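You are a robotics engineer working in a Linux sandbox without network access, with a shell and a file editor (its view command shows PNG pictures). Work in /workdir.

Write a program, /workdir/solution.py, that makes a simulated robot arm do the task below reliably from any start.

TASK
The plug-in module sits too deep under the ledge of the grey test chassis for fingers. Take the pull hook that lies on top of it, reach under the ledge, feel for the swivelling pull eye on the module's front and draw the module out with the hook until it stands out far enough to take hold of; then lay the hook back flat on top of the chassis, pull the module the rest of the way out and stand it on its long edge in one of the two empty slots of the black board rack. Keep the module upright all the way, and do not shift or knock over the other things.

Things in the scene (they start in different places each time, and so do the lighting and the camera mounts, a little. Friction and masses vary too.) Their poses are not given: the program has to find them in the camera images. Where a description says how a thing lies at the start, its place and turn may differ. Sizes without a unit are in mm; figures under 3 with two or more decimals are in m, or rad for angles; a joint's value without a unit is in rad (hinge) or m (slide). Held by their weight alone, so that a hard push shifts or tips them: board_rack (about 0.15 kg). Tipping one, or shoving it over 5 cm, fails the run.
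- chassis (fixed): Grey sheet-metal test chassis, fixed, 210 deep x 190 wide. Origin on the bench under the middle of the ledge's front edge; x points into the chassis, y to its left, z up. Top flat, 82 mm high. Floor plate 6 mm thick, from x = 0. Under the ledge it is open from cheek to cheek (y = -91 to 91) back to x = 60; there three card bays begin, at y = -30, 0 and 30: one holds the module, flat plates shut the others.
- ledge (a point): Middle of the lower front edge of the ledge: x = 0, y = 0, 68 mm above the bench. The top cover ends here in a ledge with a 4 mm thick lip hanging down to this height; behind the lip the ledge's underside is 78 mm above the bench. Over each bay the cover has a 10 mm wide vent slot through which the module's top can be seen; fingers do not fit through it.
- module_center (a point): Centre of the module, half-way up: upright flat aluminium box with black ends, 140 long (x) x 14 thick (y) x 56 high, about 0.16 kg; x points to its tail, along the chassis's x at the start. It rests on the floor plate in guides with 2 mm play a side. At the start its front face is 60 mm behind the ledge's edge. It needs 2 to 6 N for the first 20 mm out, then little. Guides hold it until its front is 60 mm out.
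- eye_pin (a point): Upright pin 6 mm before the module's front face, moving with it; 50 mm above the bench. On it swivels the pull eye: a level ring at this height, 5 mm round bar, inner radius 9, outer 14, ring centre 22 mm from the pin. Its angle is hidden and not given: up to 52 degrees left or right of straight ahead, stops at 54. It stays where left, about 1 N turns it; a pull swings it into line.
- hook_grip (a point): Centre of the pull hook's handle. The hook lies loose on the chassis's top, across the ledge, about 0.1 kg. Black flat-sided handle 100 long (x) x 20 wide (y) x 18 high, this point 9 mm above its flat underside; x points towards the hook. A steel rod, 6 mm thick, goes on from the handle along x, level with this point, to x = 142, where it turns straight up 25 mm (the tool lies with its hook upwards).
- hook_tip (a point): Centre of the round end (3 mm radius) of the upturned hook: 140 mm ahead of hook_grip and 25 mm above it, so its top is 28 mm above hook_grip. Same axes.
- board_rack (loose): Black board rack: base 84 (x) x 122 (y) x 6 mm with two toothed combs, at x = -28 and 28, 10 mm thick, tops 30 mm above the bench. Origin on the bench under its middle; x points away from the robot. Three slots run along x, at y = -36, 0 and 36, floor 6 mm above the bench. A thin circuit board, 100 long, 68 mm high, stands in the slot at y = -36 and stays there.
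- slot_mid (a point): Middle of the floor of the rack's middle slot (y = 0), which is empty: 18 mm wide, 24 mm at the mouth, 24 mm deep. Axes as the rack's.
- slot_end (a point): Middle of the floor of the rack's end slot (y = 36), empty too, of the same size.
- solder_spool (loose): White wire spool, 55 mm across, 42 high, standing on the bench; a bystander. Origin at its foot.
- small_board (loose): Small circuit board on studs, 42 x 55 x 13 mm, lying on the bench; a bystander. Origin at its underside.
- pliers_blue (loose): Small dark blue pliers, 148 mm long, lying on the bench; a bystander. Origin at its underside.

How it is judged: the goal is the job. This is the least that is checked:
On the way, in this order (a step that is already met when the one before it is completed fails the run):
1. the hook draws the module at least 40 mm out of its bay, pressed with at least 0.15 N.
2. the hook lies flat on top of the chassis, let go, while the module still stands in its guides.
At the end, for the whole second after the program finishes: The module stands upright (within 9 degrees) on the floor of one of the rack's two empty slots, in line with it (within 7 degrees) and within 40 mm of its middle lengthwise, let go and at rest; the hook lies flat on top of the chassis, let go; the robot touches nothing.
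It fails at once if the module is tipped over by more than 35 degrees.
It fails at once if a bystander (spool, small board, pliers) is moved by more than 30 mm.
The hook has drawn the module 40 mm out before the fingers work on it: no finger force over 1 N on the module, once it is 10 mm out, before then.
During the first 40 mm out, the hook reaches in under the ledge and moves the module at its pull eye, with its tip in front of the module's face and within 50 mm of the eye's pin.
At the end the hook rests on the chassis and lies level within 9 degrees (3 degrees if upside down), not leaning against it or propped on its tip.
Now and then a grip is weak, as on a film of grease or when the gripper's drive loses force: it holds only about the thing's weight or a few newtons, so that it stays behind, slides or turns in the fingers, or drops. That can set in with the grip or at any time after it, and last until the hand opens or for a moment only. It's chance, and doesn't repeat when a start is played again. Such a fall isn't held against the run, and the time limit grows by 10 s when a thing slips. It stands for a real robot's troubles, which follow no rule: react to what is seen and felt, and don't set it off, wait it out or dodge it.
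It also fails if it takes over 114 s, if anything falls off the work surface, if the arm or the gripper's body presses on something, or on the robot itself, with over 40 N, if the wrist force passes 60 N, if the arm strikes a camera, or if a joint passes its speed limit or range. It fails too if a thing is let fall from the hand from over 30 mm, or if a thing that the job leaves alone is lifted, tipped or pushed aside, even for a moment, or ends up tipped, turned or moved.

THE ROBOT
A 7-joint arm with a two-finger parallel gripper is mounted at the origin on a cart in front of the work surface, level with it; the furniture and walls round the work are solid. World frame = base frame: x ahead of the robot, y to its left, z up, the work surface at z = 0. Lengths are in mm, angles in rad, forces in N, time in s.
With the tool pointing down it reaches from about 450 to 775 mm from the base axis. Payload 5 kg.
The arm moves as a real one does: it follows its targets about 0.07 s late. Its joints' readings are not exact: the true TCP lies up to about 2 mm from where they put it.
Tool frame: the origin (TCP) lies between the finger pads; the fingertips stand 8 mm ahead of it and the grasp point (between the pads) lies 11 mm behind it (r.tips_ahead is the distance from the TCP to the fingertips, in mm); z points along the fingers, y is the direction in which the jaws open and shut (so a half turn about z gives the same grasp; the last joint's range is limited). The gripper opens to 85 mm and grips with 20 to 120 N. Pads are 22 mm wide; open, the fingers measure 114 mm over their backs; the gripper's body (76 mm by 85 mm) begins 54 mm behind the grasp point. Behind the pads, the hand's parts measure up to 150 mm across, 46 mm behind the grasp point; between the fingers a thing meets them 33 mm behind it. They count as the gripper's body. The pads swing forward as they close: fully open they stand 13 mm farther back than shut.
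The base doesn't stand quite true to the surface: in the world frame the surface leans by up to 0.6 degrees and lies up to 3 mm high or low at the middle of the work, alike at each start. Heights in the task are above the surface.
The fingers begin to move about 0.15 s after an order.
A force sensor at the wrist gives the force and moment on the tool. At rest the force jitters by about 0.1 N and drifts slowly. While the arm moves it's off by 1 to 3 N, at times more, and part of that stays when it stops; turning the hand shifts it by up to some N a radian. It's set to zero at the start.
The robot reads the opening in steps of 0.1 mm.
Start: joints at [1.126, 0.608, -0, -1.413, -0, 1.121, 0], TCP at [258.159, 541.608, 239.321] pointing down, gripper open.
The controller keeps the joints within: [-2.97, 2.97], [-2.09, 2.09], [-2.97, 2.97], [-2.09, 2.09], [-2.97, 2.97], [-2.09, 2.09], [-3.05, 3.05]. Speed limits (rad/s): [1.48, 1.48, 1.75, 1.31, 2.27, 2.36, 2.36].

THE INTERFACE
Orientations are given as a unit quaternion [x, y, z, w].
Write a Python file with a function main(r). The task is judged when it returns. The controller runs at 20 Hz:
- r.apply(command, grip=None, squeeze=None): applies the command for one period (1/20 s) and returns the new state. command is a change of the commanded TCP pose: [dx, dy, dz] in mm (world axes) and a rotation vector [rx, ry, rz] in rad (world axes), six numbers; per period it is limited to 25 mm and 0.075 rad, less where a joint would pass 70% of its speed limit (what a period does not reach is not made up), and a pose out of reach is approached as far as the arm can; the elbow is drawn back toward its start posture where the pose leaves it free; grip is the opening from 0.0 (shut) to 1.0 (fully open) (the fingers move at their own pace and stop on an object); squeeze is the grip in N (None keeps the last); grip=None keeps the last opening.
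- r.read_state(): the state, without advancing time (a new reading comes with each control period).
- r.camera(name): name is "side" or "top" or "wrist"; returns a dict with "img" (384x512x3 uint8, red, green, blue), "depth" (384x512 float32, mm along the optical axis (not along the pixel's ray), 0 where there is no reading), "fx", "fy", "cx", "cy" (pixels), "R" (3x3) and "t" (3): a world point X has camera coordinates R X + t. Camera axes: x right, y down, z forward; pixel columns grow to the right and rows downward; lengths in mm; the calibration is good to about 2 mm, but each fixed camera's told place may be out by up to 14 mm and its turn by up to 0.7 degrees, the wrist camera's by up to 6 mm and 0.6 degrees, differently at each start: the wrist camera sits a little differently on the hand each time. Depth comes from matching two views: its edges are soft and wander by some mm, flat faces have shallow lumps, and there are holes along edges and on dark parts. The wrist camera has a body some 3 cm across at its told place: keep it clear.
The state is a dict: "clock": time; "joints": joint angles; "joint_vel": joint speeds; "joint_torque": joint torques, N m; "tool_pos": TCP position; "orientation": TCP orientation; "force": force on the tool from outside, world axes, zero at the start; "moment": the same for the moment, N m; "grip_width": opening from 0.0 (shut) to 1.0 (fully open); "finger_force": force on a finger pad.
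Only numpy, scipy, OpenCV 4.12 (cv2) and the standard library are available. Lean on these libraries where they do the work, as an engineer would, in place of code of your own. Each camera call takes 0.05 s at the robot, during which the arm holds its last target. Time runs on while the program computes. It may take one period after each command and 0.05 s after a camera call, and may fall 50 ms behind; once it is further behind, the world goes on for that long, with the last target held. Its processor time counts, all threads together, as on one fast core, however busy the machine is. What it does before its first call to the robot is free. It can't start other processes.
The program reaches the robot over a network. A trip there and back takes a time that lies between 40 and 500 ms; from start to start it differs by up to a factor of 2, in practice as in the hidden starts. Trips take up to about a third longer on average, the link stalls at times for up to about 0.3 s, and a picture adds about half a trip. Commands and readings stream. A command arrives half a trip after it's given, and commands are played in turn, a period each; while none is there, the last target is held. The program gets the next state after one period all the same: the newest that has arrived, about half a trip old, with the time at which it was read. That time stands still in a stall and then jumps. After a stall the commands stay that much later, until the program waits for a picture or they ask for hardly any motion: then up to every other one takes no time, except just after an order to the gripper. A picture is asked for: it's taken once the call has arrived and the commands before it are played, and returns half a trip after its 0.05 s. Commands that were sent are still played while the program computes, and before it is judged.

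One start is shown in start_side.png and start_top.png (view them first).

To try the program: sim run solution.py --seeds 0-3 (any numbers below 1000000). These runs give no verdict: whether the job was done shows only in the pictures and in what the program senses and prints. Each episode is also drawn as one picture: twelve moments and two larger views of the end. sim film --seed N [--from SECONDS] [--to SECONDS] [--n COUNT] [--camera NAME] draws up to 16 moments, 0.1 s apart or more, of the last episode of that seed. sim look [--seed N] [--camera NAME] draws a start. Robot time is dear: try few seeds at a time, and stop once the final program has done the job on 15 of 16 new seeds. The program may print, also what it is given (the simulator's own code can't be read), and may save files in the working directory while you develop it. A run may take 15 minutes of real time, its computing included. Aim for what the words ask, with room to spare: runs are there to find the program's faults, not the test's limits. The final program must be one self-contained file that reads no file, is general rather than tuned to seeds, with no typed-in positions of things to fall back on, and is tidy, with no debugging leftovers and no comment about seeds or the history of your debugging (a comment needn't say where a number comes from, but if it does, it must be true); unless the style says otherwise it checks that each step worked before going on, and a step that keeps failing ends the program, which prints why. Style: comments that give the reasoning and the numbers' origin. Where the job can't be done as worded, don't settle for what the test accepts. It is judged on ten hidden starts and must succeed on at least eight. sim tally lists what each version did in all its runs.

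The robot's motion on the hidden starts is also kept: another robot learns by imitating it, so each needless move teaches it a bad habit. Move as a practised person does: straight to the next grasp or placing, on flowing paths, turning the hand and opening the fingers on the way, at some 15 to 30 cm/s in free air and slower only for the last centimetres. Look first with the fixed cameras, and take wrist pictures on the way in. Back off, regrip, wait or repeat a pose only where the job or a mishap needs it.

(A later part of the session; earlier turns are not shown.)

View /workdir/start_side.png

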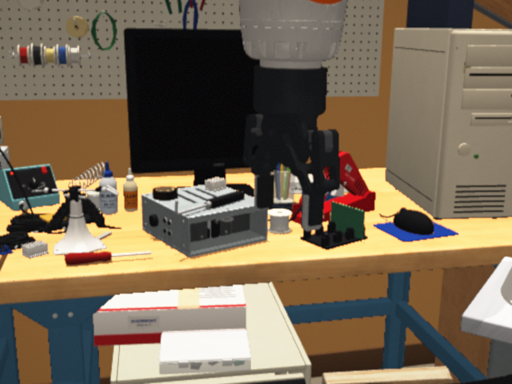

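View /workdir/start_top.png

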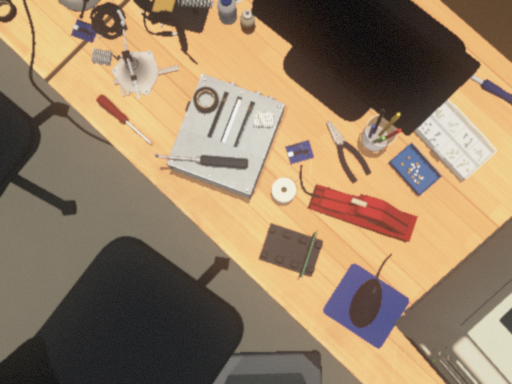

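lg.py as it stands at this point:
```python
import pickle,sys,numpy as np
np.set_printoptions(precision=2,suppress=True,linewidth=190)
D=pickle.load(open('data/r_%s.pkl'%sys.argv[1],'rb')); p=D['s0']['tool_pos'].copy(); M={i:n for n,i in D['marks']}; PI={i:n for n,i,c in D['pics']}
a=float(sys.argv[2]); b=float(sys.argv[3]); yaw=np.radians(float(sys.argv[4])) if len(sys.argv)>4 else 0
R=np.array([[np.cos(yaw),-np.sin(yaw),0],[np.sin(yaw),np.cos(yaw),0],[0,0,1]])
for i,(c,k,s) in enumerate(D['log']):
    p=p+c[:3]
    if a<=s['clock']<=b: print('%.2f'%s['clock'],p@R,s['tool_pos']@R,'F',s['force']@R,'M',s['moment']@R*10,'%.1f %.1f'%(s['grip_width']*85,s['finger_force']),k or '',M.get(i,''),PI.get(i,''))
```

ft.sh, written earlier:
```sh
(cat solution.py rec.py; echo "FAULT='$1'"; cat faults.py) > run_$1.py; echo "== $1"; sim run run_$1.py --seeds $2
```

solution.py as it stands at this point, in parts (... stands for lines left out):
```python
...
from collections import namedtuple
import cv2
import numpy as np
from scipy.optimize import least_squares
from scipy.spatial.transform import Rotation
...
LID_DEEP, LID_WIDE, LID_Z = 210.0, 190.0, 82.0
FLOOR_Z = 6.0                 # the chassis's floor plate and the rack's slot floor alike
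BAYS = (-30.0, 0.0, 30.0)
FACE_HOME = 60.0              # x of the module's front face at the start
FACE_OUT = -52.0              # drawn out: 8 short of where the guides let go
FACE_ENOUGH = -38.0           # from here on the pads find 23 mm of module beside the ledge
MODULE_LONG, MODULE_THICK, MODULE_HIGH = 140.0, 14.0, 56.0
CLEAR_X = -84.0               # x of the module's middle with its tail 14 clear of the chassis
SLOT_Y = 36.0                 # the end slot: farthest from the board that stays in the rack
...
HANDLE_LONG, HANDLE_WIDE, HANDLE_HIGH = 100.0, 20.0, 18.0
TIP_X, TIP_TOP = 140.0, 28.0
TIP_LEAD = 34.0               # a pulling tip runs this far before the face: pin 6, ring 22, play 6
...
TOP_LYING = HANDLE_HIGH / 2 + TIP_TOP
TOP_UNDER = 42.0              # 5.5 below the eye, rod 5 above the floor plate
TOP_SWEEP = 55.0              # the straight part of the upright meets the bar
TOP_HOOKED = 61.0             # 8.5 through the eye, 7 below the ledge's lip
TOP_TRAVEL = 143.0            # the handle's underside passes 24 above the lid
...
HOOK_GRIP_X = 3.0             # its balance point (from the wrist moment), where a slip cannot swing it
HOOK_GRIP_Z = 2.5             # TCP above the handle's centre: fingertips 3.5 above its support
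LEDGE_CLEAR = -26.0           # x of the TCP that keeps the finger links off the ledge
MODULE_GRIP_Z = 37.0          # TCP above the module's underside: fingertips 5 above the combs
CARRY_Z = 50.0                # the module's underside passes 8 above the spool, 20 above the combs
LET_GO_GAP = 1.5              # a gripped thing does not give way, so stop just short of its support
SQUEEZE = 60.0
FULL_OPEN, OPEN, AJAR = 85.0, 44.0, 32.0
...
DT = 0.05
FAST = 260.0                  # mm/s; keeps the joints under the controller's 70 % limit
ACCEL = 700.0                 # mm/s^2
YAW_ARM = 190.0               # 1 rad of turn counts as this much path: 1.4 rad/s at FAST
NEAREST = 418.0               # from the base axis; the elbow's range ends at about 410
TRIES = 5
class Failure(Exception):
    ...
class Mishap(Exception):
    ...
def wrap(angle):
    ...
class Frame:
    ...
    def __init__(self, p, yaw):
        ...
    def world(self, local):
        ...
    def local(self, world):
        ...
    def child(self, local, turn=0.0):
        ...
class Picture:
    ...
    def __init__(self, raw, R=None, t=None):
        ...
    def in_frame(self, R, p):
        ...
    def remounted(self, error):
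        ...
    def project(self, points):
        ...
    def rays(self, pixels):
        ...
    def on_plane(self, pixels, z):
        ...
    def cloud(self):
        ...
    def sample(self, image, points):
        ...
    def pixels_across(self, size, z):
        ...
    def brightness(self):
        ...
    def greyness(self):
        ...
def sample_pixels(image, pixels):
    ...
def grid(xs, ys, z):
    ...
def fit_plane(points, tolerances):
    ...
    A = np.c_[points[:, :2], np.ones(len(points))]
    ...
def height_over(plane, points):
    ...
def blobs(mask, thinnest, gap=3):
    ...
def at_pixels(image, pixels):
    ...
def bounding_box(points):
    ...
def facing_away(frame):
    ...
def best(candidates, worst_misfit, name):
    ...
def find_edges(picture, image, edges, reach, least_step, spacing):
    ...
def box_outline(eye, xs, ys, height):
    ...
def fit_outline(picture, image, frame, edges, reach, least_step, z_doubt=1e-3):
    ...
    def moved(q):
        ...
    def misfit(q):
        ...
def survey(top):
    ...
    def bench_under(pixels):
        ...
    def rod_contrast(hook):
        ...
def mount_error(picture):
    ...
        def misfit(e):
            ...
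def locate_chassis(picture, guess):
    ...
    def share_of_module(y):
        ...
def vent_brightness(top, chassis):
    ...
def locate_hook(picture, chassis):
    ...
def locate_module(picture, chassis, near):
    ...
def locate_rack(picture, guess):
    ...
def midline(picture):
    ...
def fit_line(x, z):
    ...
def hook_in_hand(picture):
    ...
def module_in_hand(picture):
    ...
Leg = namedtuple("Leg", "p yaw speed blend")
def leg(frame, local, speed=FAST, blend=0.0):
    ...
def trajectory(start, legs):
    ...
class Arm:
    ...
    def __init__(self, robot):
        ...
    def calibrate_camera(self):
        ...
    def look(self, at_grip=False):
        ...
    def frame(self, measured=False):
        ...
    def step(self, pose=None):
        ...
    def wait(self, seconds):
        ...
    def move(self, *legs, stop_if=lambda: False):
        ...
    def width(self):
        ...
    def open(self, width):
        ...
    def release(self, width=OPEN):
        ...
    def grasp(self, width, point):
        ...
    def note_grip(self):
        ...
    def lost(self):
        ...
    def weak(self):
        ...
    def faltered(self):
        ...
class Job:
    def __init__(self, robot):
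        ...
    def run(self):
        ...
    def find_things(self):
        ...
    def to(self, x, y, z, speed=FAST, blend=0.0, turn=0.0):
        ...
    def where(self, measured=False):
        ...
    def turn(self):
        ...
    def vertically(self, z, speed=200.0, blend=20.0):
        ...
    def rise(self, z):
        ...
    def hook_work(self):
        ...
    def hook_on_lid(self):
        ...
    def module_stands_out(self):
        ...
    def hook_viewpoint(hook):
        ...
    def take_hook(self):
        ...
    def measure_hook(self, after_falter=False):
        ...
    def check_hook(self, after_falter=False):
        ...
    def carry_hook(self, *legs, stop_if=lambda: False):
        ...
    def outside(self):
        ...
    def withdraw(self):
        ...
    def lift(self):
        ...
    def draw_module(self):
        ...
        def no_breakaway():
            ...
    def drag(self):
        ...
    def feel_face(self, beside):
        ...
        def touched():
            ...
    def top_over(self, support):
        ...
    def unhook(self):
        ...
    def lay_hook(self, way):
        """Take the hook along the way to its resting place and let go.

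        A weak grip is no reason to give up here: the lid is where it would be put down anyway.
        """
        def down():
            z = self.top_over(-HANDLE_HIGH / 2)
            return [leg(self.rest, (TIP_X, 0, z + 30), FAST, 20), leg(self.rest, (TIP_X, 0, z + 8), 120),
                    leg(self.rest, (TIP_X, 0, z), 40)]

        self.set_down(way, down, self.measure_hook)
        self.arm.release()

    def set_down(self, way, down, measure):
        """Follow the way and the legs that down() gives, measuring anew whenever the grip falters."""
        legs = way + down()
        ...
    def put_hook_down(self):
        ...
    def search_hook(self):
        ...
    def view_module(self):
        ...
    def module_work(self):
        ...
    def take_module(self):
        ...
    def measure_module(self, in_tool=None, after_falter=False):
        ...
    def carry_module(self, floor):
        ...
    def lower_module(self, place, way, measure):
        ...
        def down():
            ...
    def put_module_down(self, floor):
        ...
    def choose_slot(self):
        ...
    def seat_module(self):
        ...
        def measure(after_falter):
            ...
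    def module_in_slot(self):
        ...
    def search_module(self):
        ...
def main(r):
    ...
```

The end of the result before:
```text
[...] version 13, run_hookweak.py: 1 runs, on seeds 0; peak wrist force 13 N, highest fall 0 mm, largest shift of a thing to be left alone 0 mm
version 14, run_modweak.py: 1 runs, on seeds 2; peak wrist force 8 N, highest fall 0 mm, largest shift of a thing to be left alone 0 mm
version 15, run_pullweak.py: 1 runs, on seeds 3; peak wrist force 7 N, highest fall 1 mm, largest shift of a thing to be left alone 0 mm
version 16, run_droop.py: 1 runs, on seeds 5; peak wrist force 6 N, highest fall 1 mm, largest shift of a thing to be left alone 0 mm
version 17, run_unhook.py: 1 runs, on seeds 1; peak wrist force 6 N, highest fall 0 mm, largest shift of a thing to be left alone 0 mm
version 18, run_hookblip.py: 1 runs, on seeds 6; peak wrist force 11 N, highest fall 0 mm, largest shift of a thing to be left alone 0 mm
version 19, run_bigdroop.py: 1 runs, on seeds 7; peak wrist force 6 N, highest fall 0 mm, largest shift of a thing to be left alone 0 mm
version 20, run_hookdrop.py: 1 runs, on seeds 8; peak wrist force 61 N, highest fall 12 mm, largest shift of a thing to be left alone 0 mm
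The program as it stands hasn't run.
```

```bash
cd /workdir && cat -n solution.py | sed -n 994,1200p; python3 lg.py 141963 12 19
```

```text
   994	    # ------------------------------------------------------------------------ module
   995	    # While the module is held, the working point is the middle of its underside.
   996	
   997	    def module_work(self):
   998	        if self.module is None:
   999	            self.search_module()
  1000	            if self.module_in_slot():
  1001	                return
  1002	        self.carry_module(self.take_module())
  1003	        self.seat_module()
  1004	        if not self.module_in_slot():
  1005	            raise Mishap("the module does not stand in the slot")
  1006	
  1007	    def take_module(self):
  1008	        """Grip it as near its middle as the ledge allows; returns the legs that draw it clear."""
  1009	        module, self.module, self.hang = self.module, None, 0.0
  1010	        x, y, z = self.chassis.local(module.p)
  1011	        inside = x + MODULE_LONG / 2 > -5 and abs(y) < LID_WIDE / 2
  1012	        if inside and x > 0:
  1013	            # It sits a little askew in its guides; closing on the bay's line straightens it.
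  1014	            y, z = self.bay, FLOOR_Z
  1015	            module = self.chassis.child((x, y, z))
  1016	        short = max(0, x - LEDGE_CLEAR) if inside else 0
  1017	        self.arm.move(leg(module, (-short, 0, MODULE_HIGH + 40), 220, 12), leg(module, (-short, 0, MODULE_HIGH), 220),
  1018	                      leg(module, (-short, 0, MODULE_GRIP_Z), 120))
  1019	        self.arm.grasp(MODULE_THICK, (short, 0, -MODULE_GRIP_Z))
  1020	        if not inside:
  1021	            return []
  1022	        # Straight back until the tail is 15 out of the guides, then bearing toward the rack.
  1023	        # The lip leaves no room to lift before the tail is out.
  1024	        out_y = self.rack_side * min(self.rack_side * y + 35, 60)
  1025	        return [self.to(min(x, FACE_HOME - 15 - MODULE_LONG / 2), y, z + 0.7, 130, 8),
  1026	                self.to(CLEAR_X, out_y, z + 1.2, 160, 6)]
  1027	
  1028	    def measure_module(self, in_tool=None, after_falter=False):
  1029	        """Take the module's place in the fingers from a picture; True if it is fit to carry on."""
  1030	        seen = module_in_hand(in_tool or self.arm.look(after_falter)[1])
  1031	        if seen is None or self.arm.lost():
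  1032	            self.arm.release()
  1033	            raise Mishap("the module left the fingers")
  1034	        height, droop = seen
  1035	        hang = MODULE_LONG / 2 * abs(droop) + self.arm.point[0] * droop
  1036	        # Make up for a slight tilt by holding it higher.  Not for more: from 6 above CARRY_Z
  1037	        # the bench still stops a tail that swings down at about 32 degrees.
  1038	        fit = not self.arm.weak() and hang < (6 if droop > 0 else 11)
  1039	        self.hang = hang if fit else 0.0
  1040	        self.arm.point[2] = -height - self.hang
  1041	        return fit
  1042	
  1043	    def carry_module(self, floor):
  1044	        """Draw it clear, lift it and take the rack's picture where the module hides none of it."""
  1045	        x, y, _ = self.chassis.local(floor[-1].p) if floor else self.where()
  1046	        view = self.rack.child((-15, SLOT_Y + 54, CARRY_Z))
  1047	        air = [self.to(x - 3, y + 10 * self.rack_side, CARRY_Z, 180, 15) if floor else self.vertically(CARRY_Z, 150, 12)]
  1048	        corner = LID_WIDE / 2 + 22
  1049	        if self.chassis.local(view.p)[0] > CLEAR_X and y * self.rack_side < corner:
  1050	            air.append(self.to(CLEAR_X - 3, corner * self.rack_side, CARRY_Z, 180, 25))     # round the chassis's corner
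  1051	        air.append(leg(view, (0, 0, 0), 180))
  1052	
  1053	        legs = floor + air
  1054	        while legs:
  1055	            legs = self.arm.move(*legs, stop_if=self.arm.faltered)
  1056	            if legs and len(legs) > len(air) and self.where()[0] > -30:
  1057	                self.arm.release()      # the floor plate and the bench still carry it
  1058	                raise Mishap("the grip faltered in pulling the module")
  1059	            if legs and not self.measure_module(after_falter=True):
  1060	                self.put_module_down(legs[:-len(air)])
  1061	        picture, in_tool = self.arm.look()
  1062	        self.rack = locate_rack(picture, self.rack)
  1063	        if not self.measure_module(in_tool):
  1064	            self.put_module_down([])
  1065	
  1066	    def lower_module(self, place, way, measure):
  1067	        """Follow the way, stand the module on the place and let go; a tilt is pressed out on the way down."""
  1068	        def down():
  1069	            z = LET_GO_GAP - max(0, self.hang - 3)
  1070	            return [leg(place, (0, 0, z + 7), 90), leg(place, (0, 0, z), 35)]
  1071	
  1072	        self.set_down(way, down, measure)
  1073	        self.arm.release(AJAR)
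  1074	
  1075	    def put_module_down(self, floor):
  1076	        """Stand it for a fresh grip between chassis and rack, where the bench is deep enough."""
  1077	        stand = self.chassis.child((CLEAR_X + 2, self.rack_side * min(self.rack_gap - 42, 115), 0))
  1078	        z = self.chassis.local(floor[-1].p)[2] if floor else self.where()[2]
  1079	        self.lower_module(stand, floor + [leg(stand, (0, 0, max(z, LET_GO_GAP + 7)), 100, 8)], self.measure_module)
  1080	        raise Mishap("the module slipped in the fingers")
  1081	
  1082	    def choose_slot(self):
  1083	        """The middle of the end slot, shifted lengthwise if the arm's reach or a bystander asks for it."""
  1084	        # The module overhangs the rack by 28, and the spool can stand just there.  The top
  1085	        # camera's soft edges call for 6 to spare at the sides and 10 at the end.
  1086	        x, y, _ = self.rack.local(self.standing).T
  1087	        in_line = x[(x > 50) & (np.abs(y - SLOT_Y) < MODULE_THICK / 2 + 6)]
  1088	        farthest = in_line.min(initial=np.inf) - 10 - MODULE_LONG / 2
  1089	        for shift in sorted(range(-26, 27, 2), key=abs):
  1090	            slot = self.rack.child((shift, SLOT_Y, FLOOR_Z))
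  1091	            if shift < farthest and np.hypot(*slot.world(-self.arm.point)[:2]) > NEAREST + 2:
  1092	                return slot
  1093	        return self.rack.child((np.clip(farthest, -26, 26), SLOT_Y, FLOOR_Z))
  1094	
  1095	    def seat_module(self):
  1096	        slot = self.choose_slot()
  1097	
  1098	        def measure(after_falter):
  1099	            # Over the rack a loose module is best lowered into the slot; beside it, it could foul the combs.
  1100	            if not self.measure_module(after_falter=after_falter) and slot.local(self.arm.frame().p)[1] > 15:
  1101	                self.put_module_down([])
  1102	
  1103	        # The combs' tops are 24 above the slot's floor: be in line 8 before that.
  1104	        self.lower_module(slot, [leg(slot, (0, 0, CARRY_Z - FLOOR_Z), 160, 12)], measure)
  1105	        self.arm.move(self.vertically(FLOOR_Z + MODULE_HIGH + 45))
  1106	        self.module = locate_module(self.arm.look()[0], self.chassis, slot.p)
  1107	
  1108	    def module_in_slot(self):
  1109	        if self.module is None:
  1110	            return False
  1111	        x, y, z = self.rack.local(self.module.p)
  1112	        in_line = abs(wrap(self.module.yaw - self.rack.yaw)) < 0.08
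  1113	        return in_line and abs(x) < 35 and abs(y - SLOT_Y) < 5 and abs(z - FLOOR_Z) < 4
  1114	
  1115	    def search_module(self):
  1116	        here = self.chassis.child((*self.where()[:2], 0), self.turn())
  1117	        self.arm.open(OPEN)
  1118	        self.arm.move(*self.rise(LID_Z + 30), leg(here, (10, 0, LID_Z + 65)))
  1119	        self.module = locate_module(self.arm.look()[0], self.chassis, here.p)
  1120	        if self.module is None:
  1121	            raise Failure("the module no longer stands upright where it was let go")
  1122	
  1123	
  1124	def main(r):
  1125	    try:
  1126	        Job(r).run()
  1127	    except Failure as failure:
  1128	        print(f"stopped: {failure}")
  1129	    else:
  1130	        print("done: the module stands in the rack and the hook lies on the chassis")
12.04 [415.45 147.93  37.76] [451.   142.39  37.74] F [ 1.13  0.84 -1.81] M [-0.19 -0.7  -0.05] 18.2 60.9   
12.09 [412.93 148.33  37.76] [444.14 143.45  37.74] F [ 0.94  1.25 -2.05] M [-0.26 -0.84 -0.12] 18.2 60.9   
12.14 [412.07 148.46  37.76] [437.29 144.55  37.74] F [-0.56  1.39 -0.88] M [ 0.03 -0.7  -0.12] 18.2 60.9   
12.57 [412.92 148.33  37.75] [412.06 148.46  37.75] F [ 0.29  0.75 -0.96] M [ 0.02 -0.35 -0.04] 18.2 60.9  lay_hook wrist
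12.62 [415.2  147.97  37.47] [412.06 148.46  37.75] F [ 0.3   0.73 -0.91] M [-0.05 -0.41 -0.13] 18.2 60.9   
12.68 [416.57 147.76  36.03] [412.07 148.46  37.75] F [ 0.2   0.58 -0.8 ] M [ 0.02 -0.37 -0.06] 18.2 60.9   
12.72 [416.78 147.73  32.99] [412.07 148.45  37.75] F [ 0.27  0.64 -0.83] M [-0.04 -0.41 -0.09] 18.2 60.9   
12.77 [416.78 147.73  28.61] [412.06 148.46  37.75] F [ 0.22  0.58 -0.87] M [-0.   -0.38 -0.11] 18.2 60.9   
12.82 [416.78 147.73  24.14] [412.37 148.37  37.74] F [-0.5   0.65 -0.54] M [ 0.07  0.04 -0.22] 18.2 60.9   
12.88 [416.78 147.74  20.38] [413.63 148.26  37.61] F [-0.65  0.68 -0.8 ] M [0.16 0.63 0.01] 18.2 60.9   
12.93 [416.91 148.56  18.35] [415.51 147.97  36.93] F [ 0.79  1.06 -0.73] M [-0.04 -0.25 -0.09] 18.2 60.9   
12.97 [417.25 150.77  17.67] [416.65 147.81  35.02] F [ 1.07  0.35 -0.18] M [-0.15 -0.26 -0.12] 18.2 60.9   
13.02 [417.87 154.72  17.67] [416.89 147.75  32.25] F [ 0.95 -0.13 -0.58] M [-0.04 -0.17 -0.07] 18.2 60.9   
13.07 [418.75 160.38  17.67] [416.88 147.75  27.36] F [ 0.28  0.6  -0.83] M [ 0.15  0.01 -0.01] 18.2 60.9   
13.12 [419.81 167.14  17.67] [416.8  147.73  23.83] F [ 0.57  1.29 -1.56] M [ 0.08  0.12 -0.08] 18.2 60.9   
13.17 [420.63 172.42  18.34] [416.76 147.95  20.45] F [ 0.29  0.58 -2.31] M [-0.2   0.2  -0.12] 18.2 60.9   
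13.21 [421.19 175.98  20.29] [416.79 148.7   18.67] F [-0.61 -0.36 -3.17] M [-0.64  0.08 -0.15] 18.2 60.9   
13.28 [421.54 178.24  23.47] [417.3  151.86  17.64] F [-0.01 -0.28 -1.61] M [-0.79  0.14 -0.05] 18.2 60.9   
13.32 [421.71 179.3   28.28] [417.93 155.44  17.58] F [ 0.15  0.65 -1.07] M [-0.69  0.13 -0.04] 18.2 60.9   
13.37 [421.72 179.34  34.9 ] [418.87 161.16  17.61] F [-0.69 -0.21 -1.09] M [-0.42  0.08 -0.08] 18.2 60.9   
13.42 [421.72 179.34  43.26] [419.85 167.44  17.83] F [-0.52  1.48 -1.03] M [ 0.57  0.06 -0.08] 18.2 60.9   
13.47 [421.72 179.34  53.34] [420.68 173.3   19.  ] F [ 0.07  1.55 -1.55] M [ 0.9  -0.21 -0.07] 18.2 60.9   
13.53 [421.72 179.34  65.14] [421.14 176.58  21.27] F [ 1.11  0.21 -1.99] M [ 0.65 -0.04 -0.1 ] 18.2 60.9   
13.57 [421.92 179.28  77.84] [421.41 178.5   24.93] F [ 0.11  1.53 -1.75] M [ 0.61 -0.15 -0.08] 18.2 60.9   
13.61 [423.02 178.91  88.95] [421.48 179.13  28.3 ] F [ 0.73  1.89 -2.34] M [ 0.68 -0.04 -0.13] 18.2 60.9   
13.68 [424.95 178.28  98.18] [421.52 179.36  37.36] F [ 0.58  1.6  -2.79] M [ 0.16 -0.08 -0.21] 18.2 60.9   
13.71 [427.64 177.4  105.79] [421.52 179.34  43.07] F [-0.34  1.2  -3.54] M [-0.07  0.01 -0.02] 18.2 60.9   
13.78 [431.06 176.28 112.04] [421.55 179.31  56.78] F [ 0.25  2.12 -1.56] M [ 0.03  0.   -0.14] 18.2 60.9   
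13.82 [435.27 174.89 117.09] [421.68 179.29  68.75] F [ 0.57  1.3  -0.89] M [-0.07  0.32 -0.14] 18.2 60.9   
13.88 [440.39 173.21 120.98] [422.34 179.13  80.77] F [-0.73  0.4  -0.16] M [ 0.07  0.33 -0.02] 18.2 60.9   
13.92 [446.61 171.17 123.67] [423.44 178.92  89.74] F [0.54 2.24 0.47] M [-0.04  0.29 -0.09] 18.2 60.9   
13.97 [454.05 168.72 124.99] [425.49 178.28  98.89] F [-0.51  0.9   0.29] M [ 0.19  0.24 -0.16] 18.2 60.9   
14.03 [462.19 166.05 125.15] [428.79 177.19 107.53] F [-0.85  2.09  1.1 ] M [ 0.26  0.44 -0.07] 18.2 60.9   
14.07 [470.33 163.37 125.25] [431.77 176.2  112.55] F [-2.29  1.56 -0.39] M [ 0.17  0.43 -0.1 ] 18.2 60.9   
14.12 [478.48 160.7  125.34] [436.09 174.77 117.46] F [-1.16  2.01 -0.23] M [ 0.3   0.34 -0.11] 18.2 60.9   
14.17 [486.62 158.02 125.44] [441.36 173.05 121.19] F [-1.25  1.26 -0.4 ] M [ 0.29  0.37 -0.08] 18.2 60.9   
14.22 [494.77 155.35 125.53] [448.92 170.58 123.98] F [-0.42  0.91  0.51] M [ 0.13  0.6  -0.15] 18.2 60.9   
14.26 [502.91 152.67 125.63] [453.86 168.94 124.73] F [-0.15  0.87 -0.32] M [ 0.16  0.42 -0.13] 18.2 60.9   
14.32 [511.06 150.   125.72] [463.2  165.85 125.21] F [ 1.63  1.53 -0.29] M [ 0.07  0.02 -0.13] 18.2 60.9   
14.37 [519.2  147.32 125.82] [471.32 163.13 125.3 ] F [ 0.29  2.78 -1.62] M [ 0.04  0.04 -0.16] 18.2 60.9   
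14.43 [527.34 144.65 125.92] [480.81 159.98 125.37] F [ 0.5   0.07 -0.82] M [ 0.03  0.05 -0.08] 18.2 60.9   
14.47 [535.49 141.97 126.01] [487.59 157.74 125.43] F [ 0.65  1.6  -1.19] M [-0.09  0.04 -0.16] 18.2 60.9   
14.52 [543.63 139.3  126.11] [495.74 155.06 125.52] F [ 0.7   0.8  -1.31] M [-0.01  0.    0.02] 18.2 60.9   
14.57 [551.78 136.62 126.2 ] [503.88 152.38 125.61] F [-1.39  2.28 -0.9 ] M [ 0.    0.07 -0.04] 18.2 60.9   
14.62 [559.92 133.95 126.3 ] [512.03 149.7  125.71] F [ 0.6   0.51 -1.74] M [ 0.04  0.06 -0.11] 18.2 60.9   
14.67 [568.07 131.27 126.4 ] [520.17 147.03 125.8 ] F [-0.69  0.57 -1.15] M [-0.05  0.11 -0.13] 18.2 60.9   
14.72 [576.21 128.6  126.49] [528.32 144.36 125.9 ] F [ 0.58  1.05 -1.92] M [ 0.04 -0.02 -0.07] 18.2 60.9   
14.75 [584.35 125.92 126.59] [533.75 142.57 125.96] F [ 0.11  1.2  -2.11] M [-0.09 -0.02 -0.05] 18.2 60.9   
14.75 [592.5  123.24 126.68] [533.75 142.57 125.96] F [ 0.11  1.2  -2.11] M [-0.09 -0.02 -0.05] 18.2 60.9   
14.88 [600.64 120.57 126.78] [554.11 135.89 126.2 ] F [-0.99 -0.11 -3.48] M [-0.01  0.01 -0.06] 18.2 60.9   
14.93 [608.79 117.89 126.87] [562.22 133.22 126.3 ] F [ 1.83  0.08 -0.62] M [ 0.28 -1.06  0.08] 18.2 60.9   
14.97 [616.93 115.22 126.97] [567.51 131.29 126.39] F [-1.36 -0.16 -0.74] M [-0.63  0.66 -0.23] 18.2 60.9   
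15.03 [625.08 112.54 127.07] [572.27 129.88 126.31] F [-2.14  0.1   0.18] M [ 0.59  1.65 -0.  ] 18.2 60.9   
15.07 [633.22 109.87 127.16] [579.82 127.51 126.49] F [-0.21  1.24 -0.8 ] M [ 0.08  0.36 -0.01] 18.2 60.9   
15.12 [641.36 107.19 127.26] [586.63 125.27 126.61] F [ 0.72  1.21 -2.08] M [ 0.03  0.09 -0.13] 18.2 60.9   
15.16 [649.13 104.64 127.35] [593.46 123.   126.69] F [ 0.27  0.86 -2.02] M [ 0.01 -0.04 -0.07] 18.2 60.9 {'grip': 0.35294117647058826}  
15.22 [655.82 102.44 127.43] [602.98 119.84 126.79] F [-0.22  1.04 -2.33] M [ 0.03  0.04 -0.13] 18.2 60.9   
15.26 [661.42 100.6  127.49] [609.77 117.61 126.86] F [ 0.48  0.95 -1.13] M [-0.02  0.09 -0.18] 18.2 60.9   
15.32 [665.94  99.12 127.54] [620.64 114.04 126.99] F [ 0.88  1.1  -2.06] M [ 0.04  0.13 -0.04] 18.2 60.9   
15.37 [669.31  98.01 126.68] [627.43 111.81 127.06] F [ 0.21  1.32 -2.27] M [ 0.08  0.01 -0.03] 18.2 60.9 {'grip': 0.0}  
15.42 [671.61  97.26 124.57] [635.57 109.14 127.16] F [ 0.95  0.91 -1.35] M [ 0.12  0.06 -0.06] 18.2 60.9   
15.47 [673.1   96.77 121.21] [643.57 106.49 127.25] F [-0.22  0.72  0.02] M [-0.04 -0.27 -0.01] 18.2 60.9   
15.53 [673.82  96.53 116.22] [652.1  103.64 127.33] F [0.59 0.46 0.69] M [-0.21 -0.7   0.03] 18.2 60.9   
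15.57 [673.86  96.52 110.67] [657.34 101.88 127.37] F [ 0.85  0.88 -0.01] M [-0.13 -0.26  0.  ] 20.8 0.0   
15.62 [673.86  96.52 107.92] [663.46  99.88 127.53] F [1.53 0.78 1.82] M [-0.27 -0.5  -0.04] 28.8 0.0   
15.67 [673.86  96.52 106.52] [666.89  98.76 127.21] F [1.74 0.45 0.91] M [-0.07 -0.37 -0.09] 30.0 0.0   
15.72 [673.86  96.52 106.17] [670.42  97.58 125.65] F [ 1.64 -0.41  1.52] M [-0.21 -0.4   0.07] 30.0 0.0   
16.18 [673.86  96.52 106.17] [676.16  95.98 108.87] F [ 6.41 -8.85 52.51] M [-18.6  -11.52   0.11] -0.0 26.1   wrist
16.25 [673.86  96.52 106.17] [676.17  95.96 108.87] F [ 6.41 -9.13 52.58] M [-19.   -11.55   0.13] -0.0 26.1 {'grip': 0.5176470588235295}  
16.29 [673.86  96.52 106.17] [676.17  95.96 108.87] F [ 6.47 -9.18 52.41] M [-19.18 -11.63   0.17] -0.0 26.1   
16.35 [673.86  96.52 106.17] [676.17  95.96 108.87] F [ 6.44 -9.2  52.45] M [-19.11 -11.58   0.3 ] -0.0 26.1   
16.40 [673.86  96.52 106.17] [676.17  95.9  108.86] F [ 6.39 -9.09 52.44] M [-18.43 -11.62   0.25] -0.0 26.1   
16.45 [673.86  96.52 106.17] [676.17  95.92 108.86] F [ 6.33 -9.47 52.52] M [-19.68 -11.58   0.28] -0.0 26.1   
16.49 [673.86  96.52 107.01] [676.16  95.92 108.86] F [ 6.43 -9.34 52.31] M [-19.6  -11.56   0.24] -0.0 26.1  search_hook
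```

View /workdir/start_top.png

```bash
cd /workdir && python3 - <<'E'
import pickle,glob,numpy as np,cv2
ims=[]
for k in (140527,139440,143213,142530,138746,141989,142634,139324,141963):
    D=pickle.load(open('data/r_%d.pkl'%k,'rb'))
    w=[c for n,i,c in D['pics'] if n=='wrist']
    ims.append(w[1]['img'])
cv2.imwrite('a.png',np.vstack([np.hstack(ims[i:i+3]) for i in (0,3,6)])[...,::-1])
E
```

View /workdir/a.png

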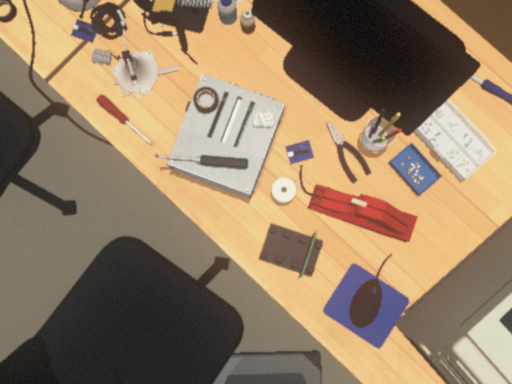

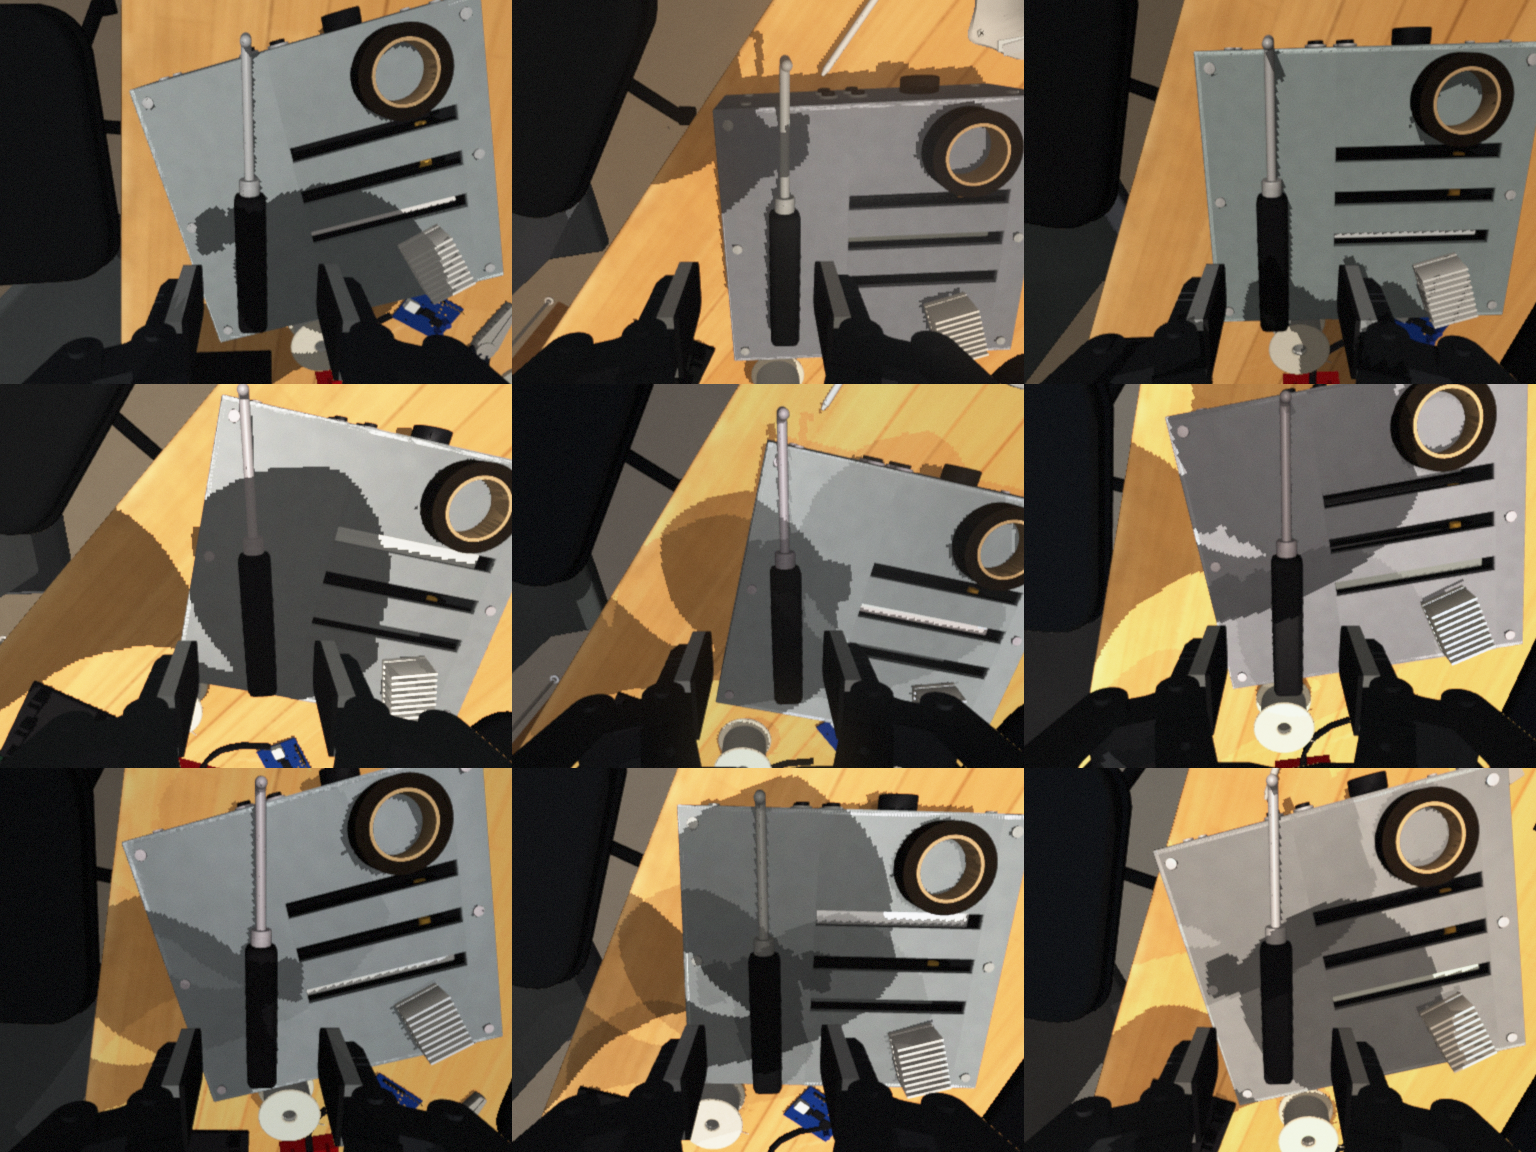

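```bash
cd /workdir && python3 - <<'E'
s=open('solution.py').read()
old=s[s.index("        def down():\n            z = self.top_over(-HANDLE_HIGH / 2)"):s.index("        self.set_down(way, down, self.measure_hook)")]
new='''        def down():
            # Glide in to 11 above the resting height: a hook dropped from there still lies between
            # the fingertips, whereas from higher up they would shut and come down on its handle.
            z = self.top_over(-HANDLE_HIGH / 2)
            return [leg(self.rest, (TIP_X, 0, z + 11), FAST, 7), leg(self.rest, (TIP_X, 0, z), 45)]

'''
s=s.replace(old,new)
open('solution.py','w').write(s)
E
bash ft.sh hookdrop 8
```

```text
== hookdrop
seed 8: stopped at 15.93 s: the force at the wrist passed 60 N (15.93 s)
  peaks (forces smoothed over 0.04 s; joint_speed as a share of its limit): {'wrist_N': 64.23, 'joint_speed': 0.46}
  printed:
    OVER
    log 141963 bay -30.0 chassis@3.9=((635.7 143.9 2.3 | -8.88), array([0.62, 0.27, 0.02])); hook@3.9=(679.1 113.5 93.3 | 67.54); hook_in_hand@8.0=[135.67  25.57  -0.  ]; hook_in_hand@12.5=[135.91  25.66  -0.  ]
seed 8 drawn, picture: /workdir/pics/film_50_8.png
1 run
```

```bash
cd /workdir && python3 lg.py 141963 14.4 19
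```

```bash
cd /workdir && sim film --seed 8 --from 14.8 --to 15.95 --n 12 --camera wrist
```

```text
14.43 [525.21 145.35 118.09] [478.93 160.6  121.04] F [ 0.5   0.08 -0.78] M [ 0.03  0.06 -0.08] 18.2 60.9   
14.47 [533.31 142.69 117.58] [485.68 158.37 120.59] F [ 0.64  1.62 -1.14] M [-0.09  0.04 -0.16] 18.2 60.9   
14.52 [541.41 140.03 117.06] [493.78 155.7  120.07] F [ 0.7   0.8  -1.36] M [-0.01  0.    0.02] 18.2 60.9   
14.57 [549.51 137.37 116.55] [501.88 153.04 119.55] F [-1.4   2.26 -0.87] M [-0.    0.07 -0.04] 18.2 60.9   
14.62 [557.61 134.71 116.03] [509.98 150.38 119.03] F [ 0.58  0.53 -1.67] M [ 0.04  0.06 -0.11] 18.2 60.9   
14.67 [565.71 132.04 115.52] [518.08 147.72 118.52] F [-0.68  0.58 -1.16] M [-0.05  0.12 -0.13] 18.2 60.9   
14.72 [573.81 129.38 115.  ] [526.18 145.06 118.  ] F [ 0.58  1.07 -1.96] M [ 0.04 -0.02 -0.07] 18.2 60.9   
14.75 [581.91 126.72 114.49] [531.58 143.28 117.66] F [ 0.1   1.19 -2.07] M [-0.1  -0.02 -0.05] 18.2 60.9   
14.75 [590.01 124.06 113.97] [531.58 143.28 117.66] F [ 0.1   1.19 -2.07] M [-0.1  -0.02 -0.05] 18.2 60.9   
14.88 [598.11 121.4  113.46] [551.83 136.64 116.37] F [-0.98 -0.11 -3.51] M [-0.01  0.01 -0.06] 18.2 60.9   
14.93 [606.21 118.74 112.94] [559.9  133.98 115.86] F [ 1.86  0.12 -0.72] M [ 0.29 -1.08  0.08] 18.2 60.9   
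14.97 [614.31 116.08 112.43] [565.14 132.06 115.56] F [-1.4  -0.16 -0.68] M [-0.64  0.68 -0.24] 18.2 60.9   
15.03 [622.41 113.42 111.91] [569.89 130.66 115.11] F [-2.07  0.12  0.42] M [ 0.6  1.6 -0. ] 18.2 60.9   
15.07 [630.51 110.76 111.4 ] [577.41 128.31 114.74] F [-0.22  1.23 -0.76] M [ 0.08  0.36 -0.01] 18.2 60.9   
15.12 [638.6  108.1  110.88] [584.18 126.08 114.34] F [ 0.71  1.22 -2.05] M [ 0.03  0.09 -0.13] 18.2 60.9   
15.16 [646.6  105.47 110.37] [590.96 123.82 113.91] F [ 0.25  0.87 -2.  ] M [ 0.01 -0.04 -0.08] 18.2 60.9   
15.22 [653.68 103.15 109.92] [600.43 120.68 113.29] F [-0.23  1.04 -2.31] M [ 0.03  0.04 -0.13] 18.2 60.9 {'grip': 0.35294117647058826}  
15.26 [659.69 101.17 109.54] [607.18 118.46 112.85] F [ 0.47  0.95 -1.18] M [-0.02  0.1  -0.18] 18.2 60.9   
15.32 [664.62  99.55 109.23] [617.99 114.91 112.17] F [ 0.88  1.09 -2.06] M [ 0.03  0.13 -0.04] 18.2 60.9   
15.37 [668.48  98.29 108.98] [624.74 112.69 111.73] F [ 0.21  1.33 -2.22] M [ 0.08  0.01 -0.03] 18.2 60.9   
15.42 [671.23  97.38 108.44] [632.84 110.03 111.22] F [ 0.86  0.89 -1.34] M [ 0.12  0.11 -0.07] 18.2 60.9 {'grip': 0.0}  
15.47 [672.79  96.87 106.9 ] [640.9  107.38 110.7 ] F [-0.41  0.78  0.  ] M [-0.01 -0.16 -0.02] 18.2 60.9   
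15.53 [673.52  96.63 105.01] [649.75 104.43 110.13] F [0.49 0.5  0.67] M [-0.19 -0.65  0.03] 18.2 60.9   
15.57 [673.83  96.53 102.85] [655.31 102.56 109.75] F [ 1.03  0.95 -0.85] M [-0.13 -0.43  0.  ] 18.2 60.9   
15.62 [673.86  96.52 100.63] [661.86 100.38 109.31] F [1.61 0.82 1.22] M [-0.26 -0.52 -0.05] 21.8 0.0   
15.67 [673.86  96.52  99.14] [665.68  99.14 109.16] F [1.8  0.48 0.48] M [-0.07 -0.38 -0.09] 27.9 0.0   
15.72 [673.86  96.52  98.41] [669.7   97.8  108.66] F [ 1.86 -0.43  0.91] M [-0.24 -0.51  0.08] 30.0 0.0   
15.77 [673.86  96.52  98.28] [671.63  97.25 107.88] F [ 2.43 -0.6  -0.08] M [0.44 0.17 0.01] 30.0 0.3
```

```text
picture: /workdir/pics/part_1_8.png
```

View /workdir/pics/part_1_8.png

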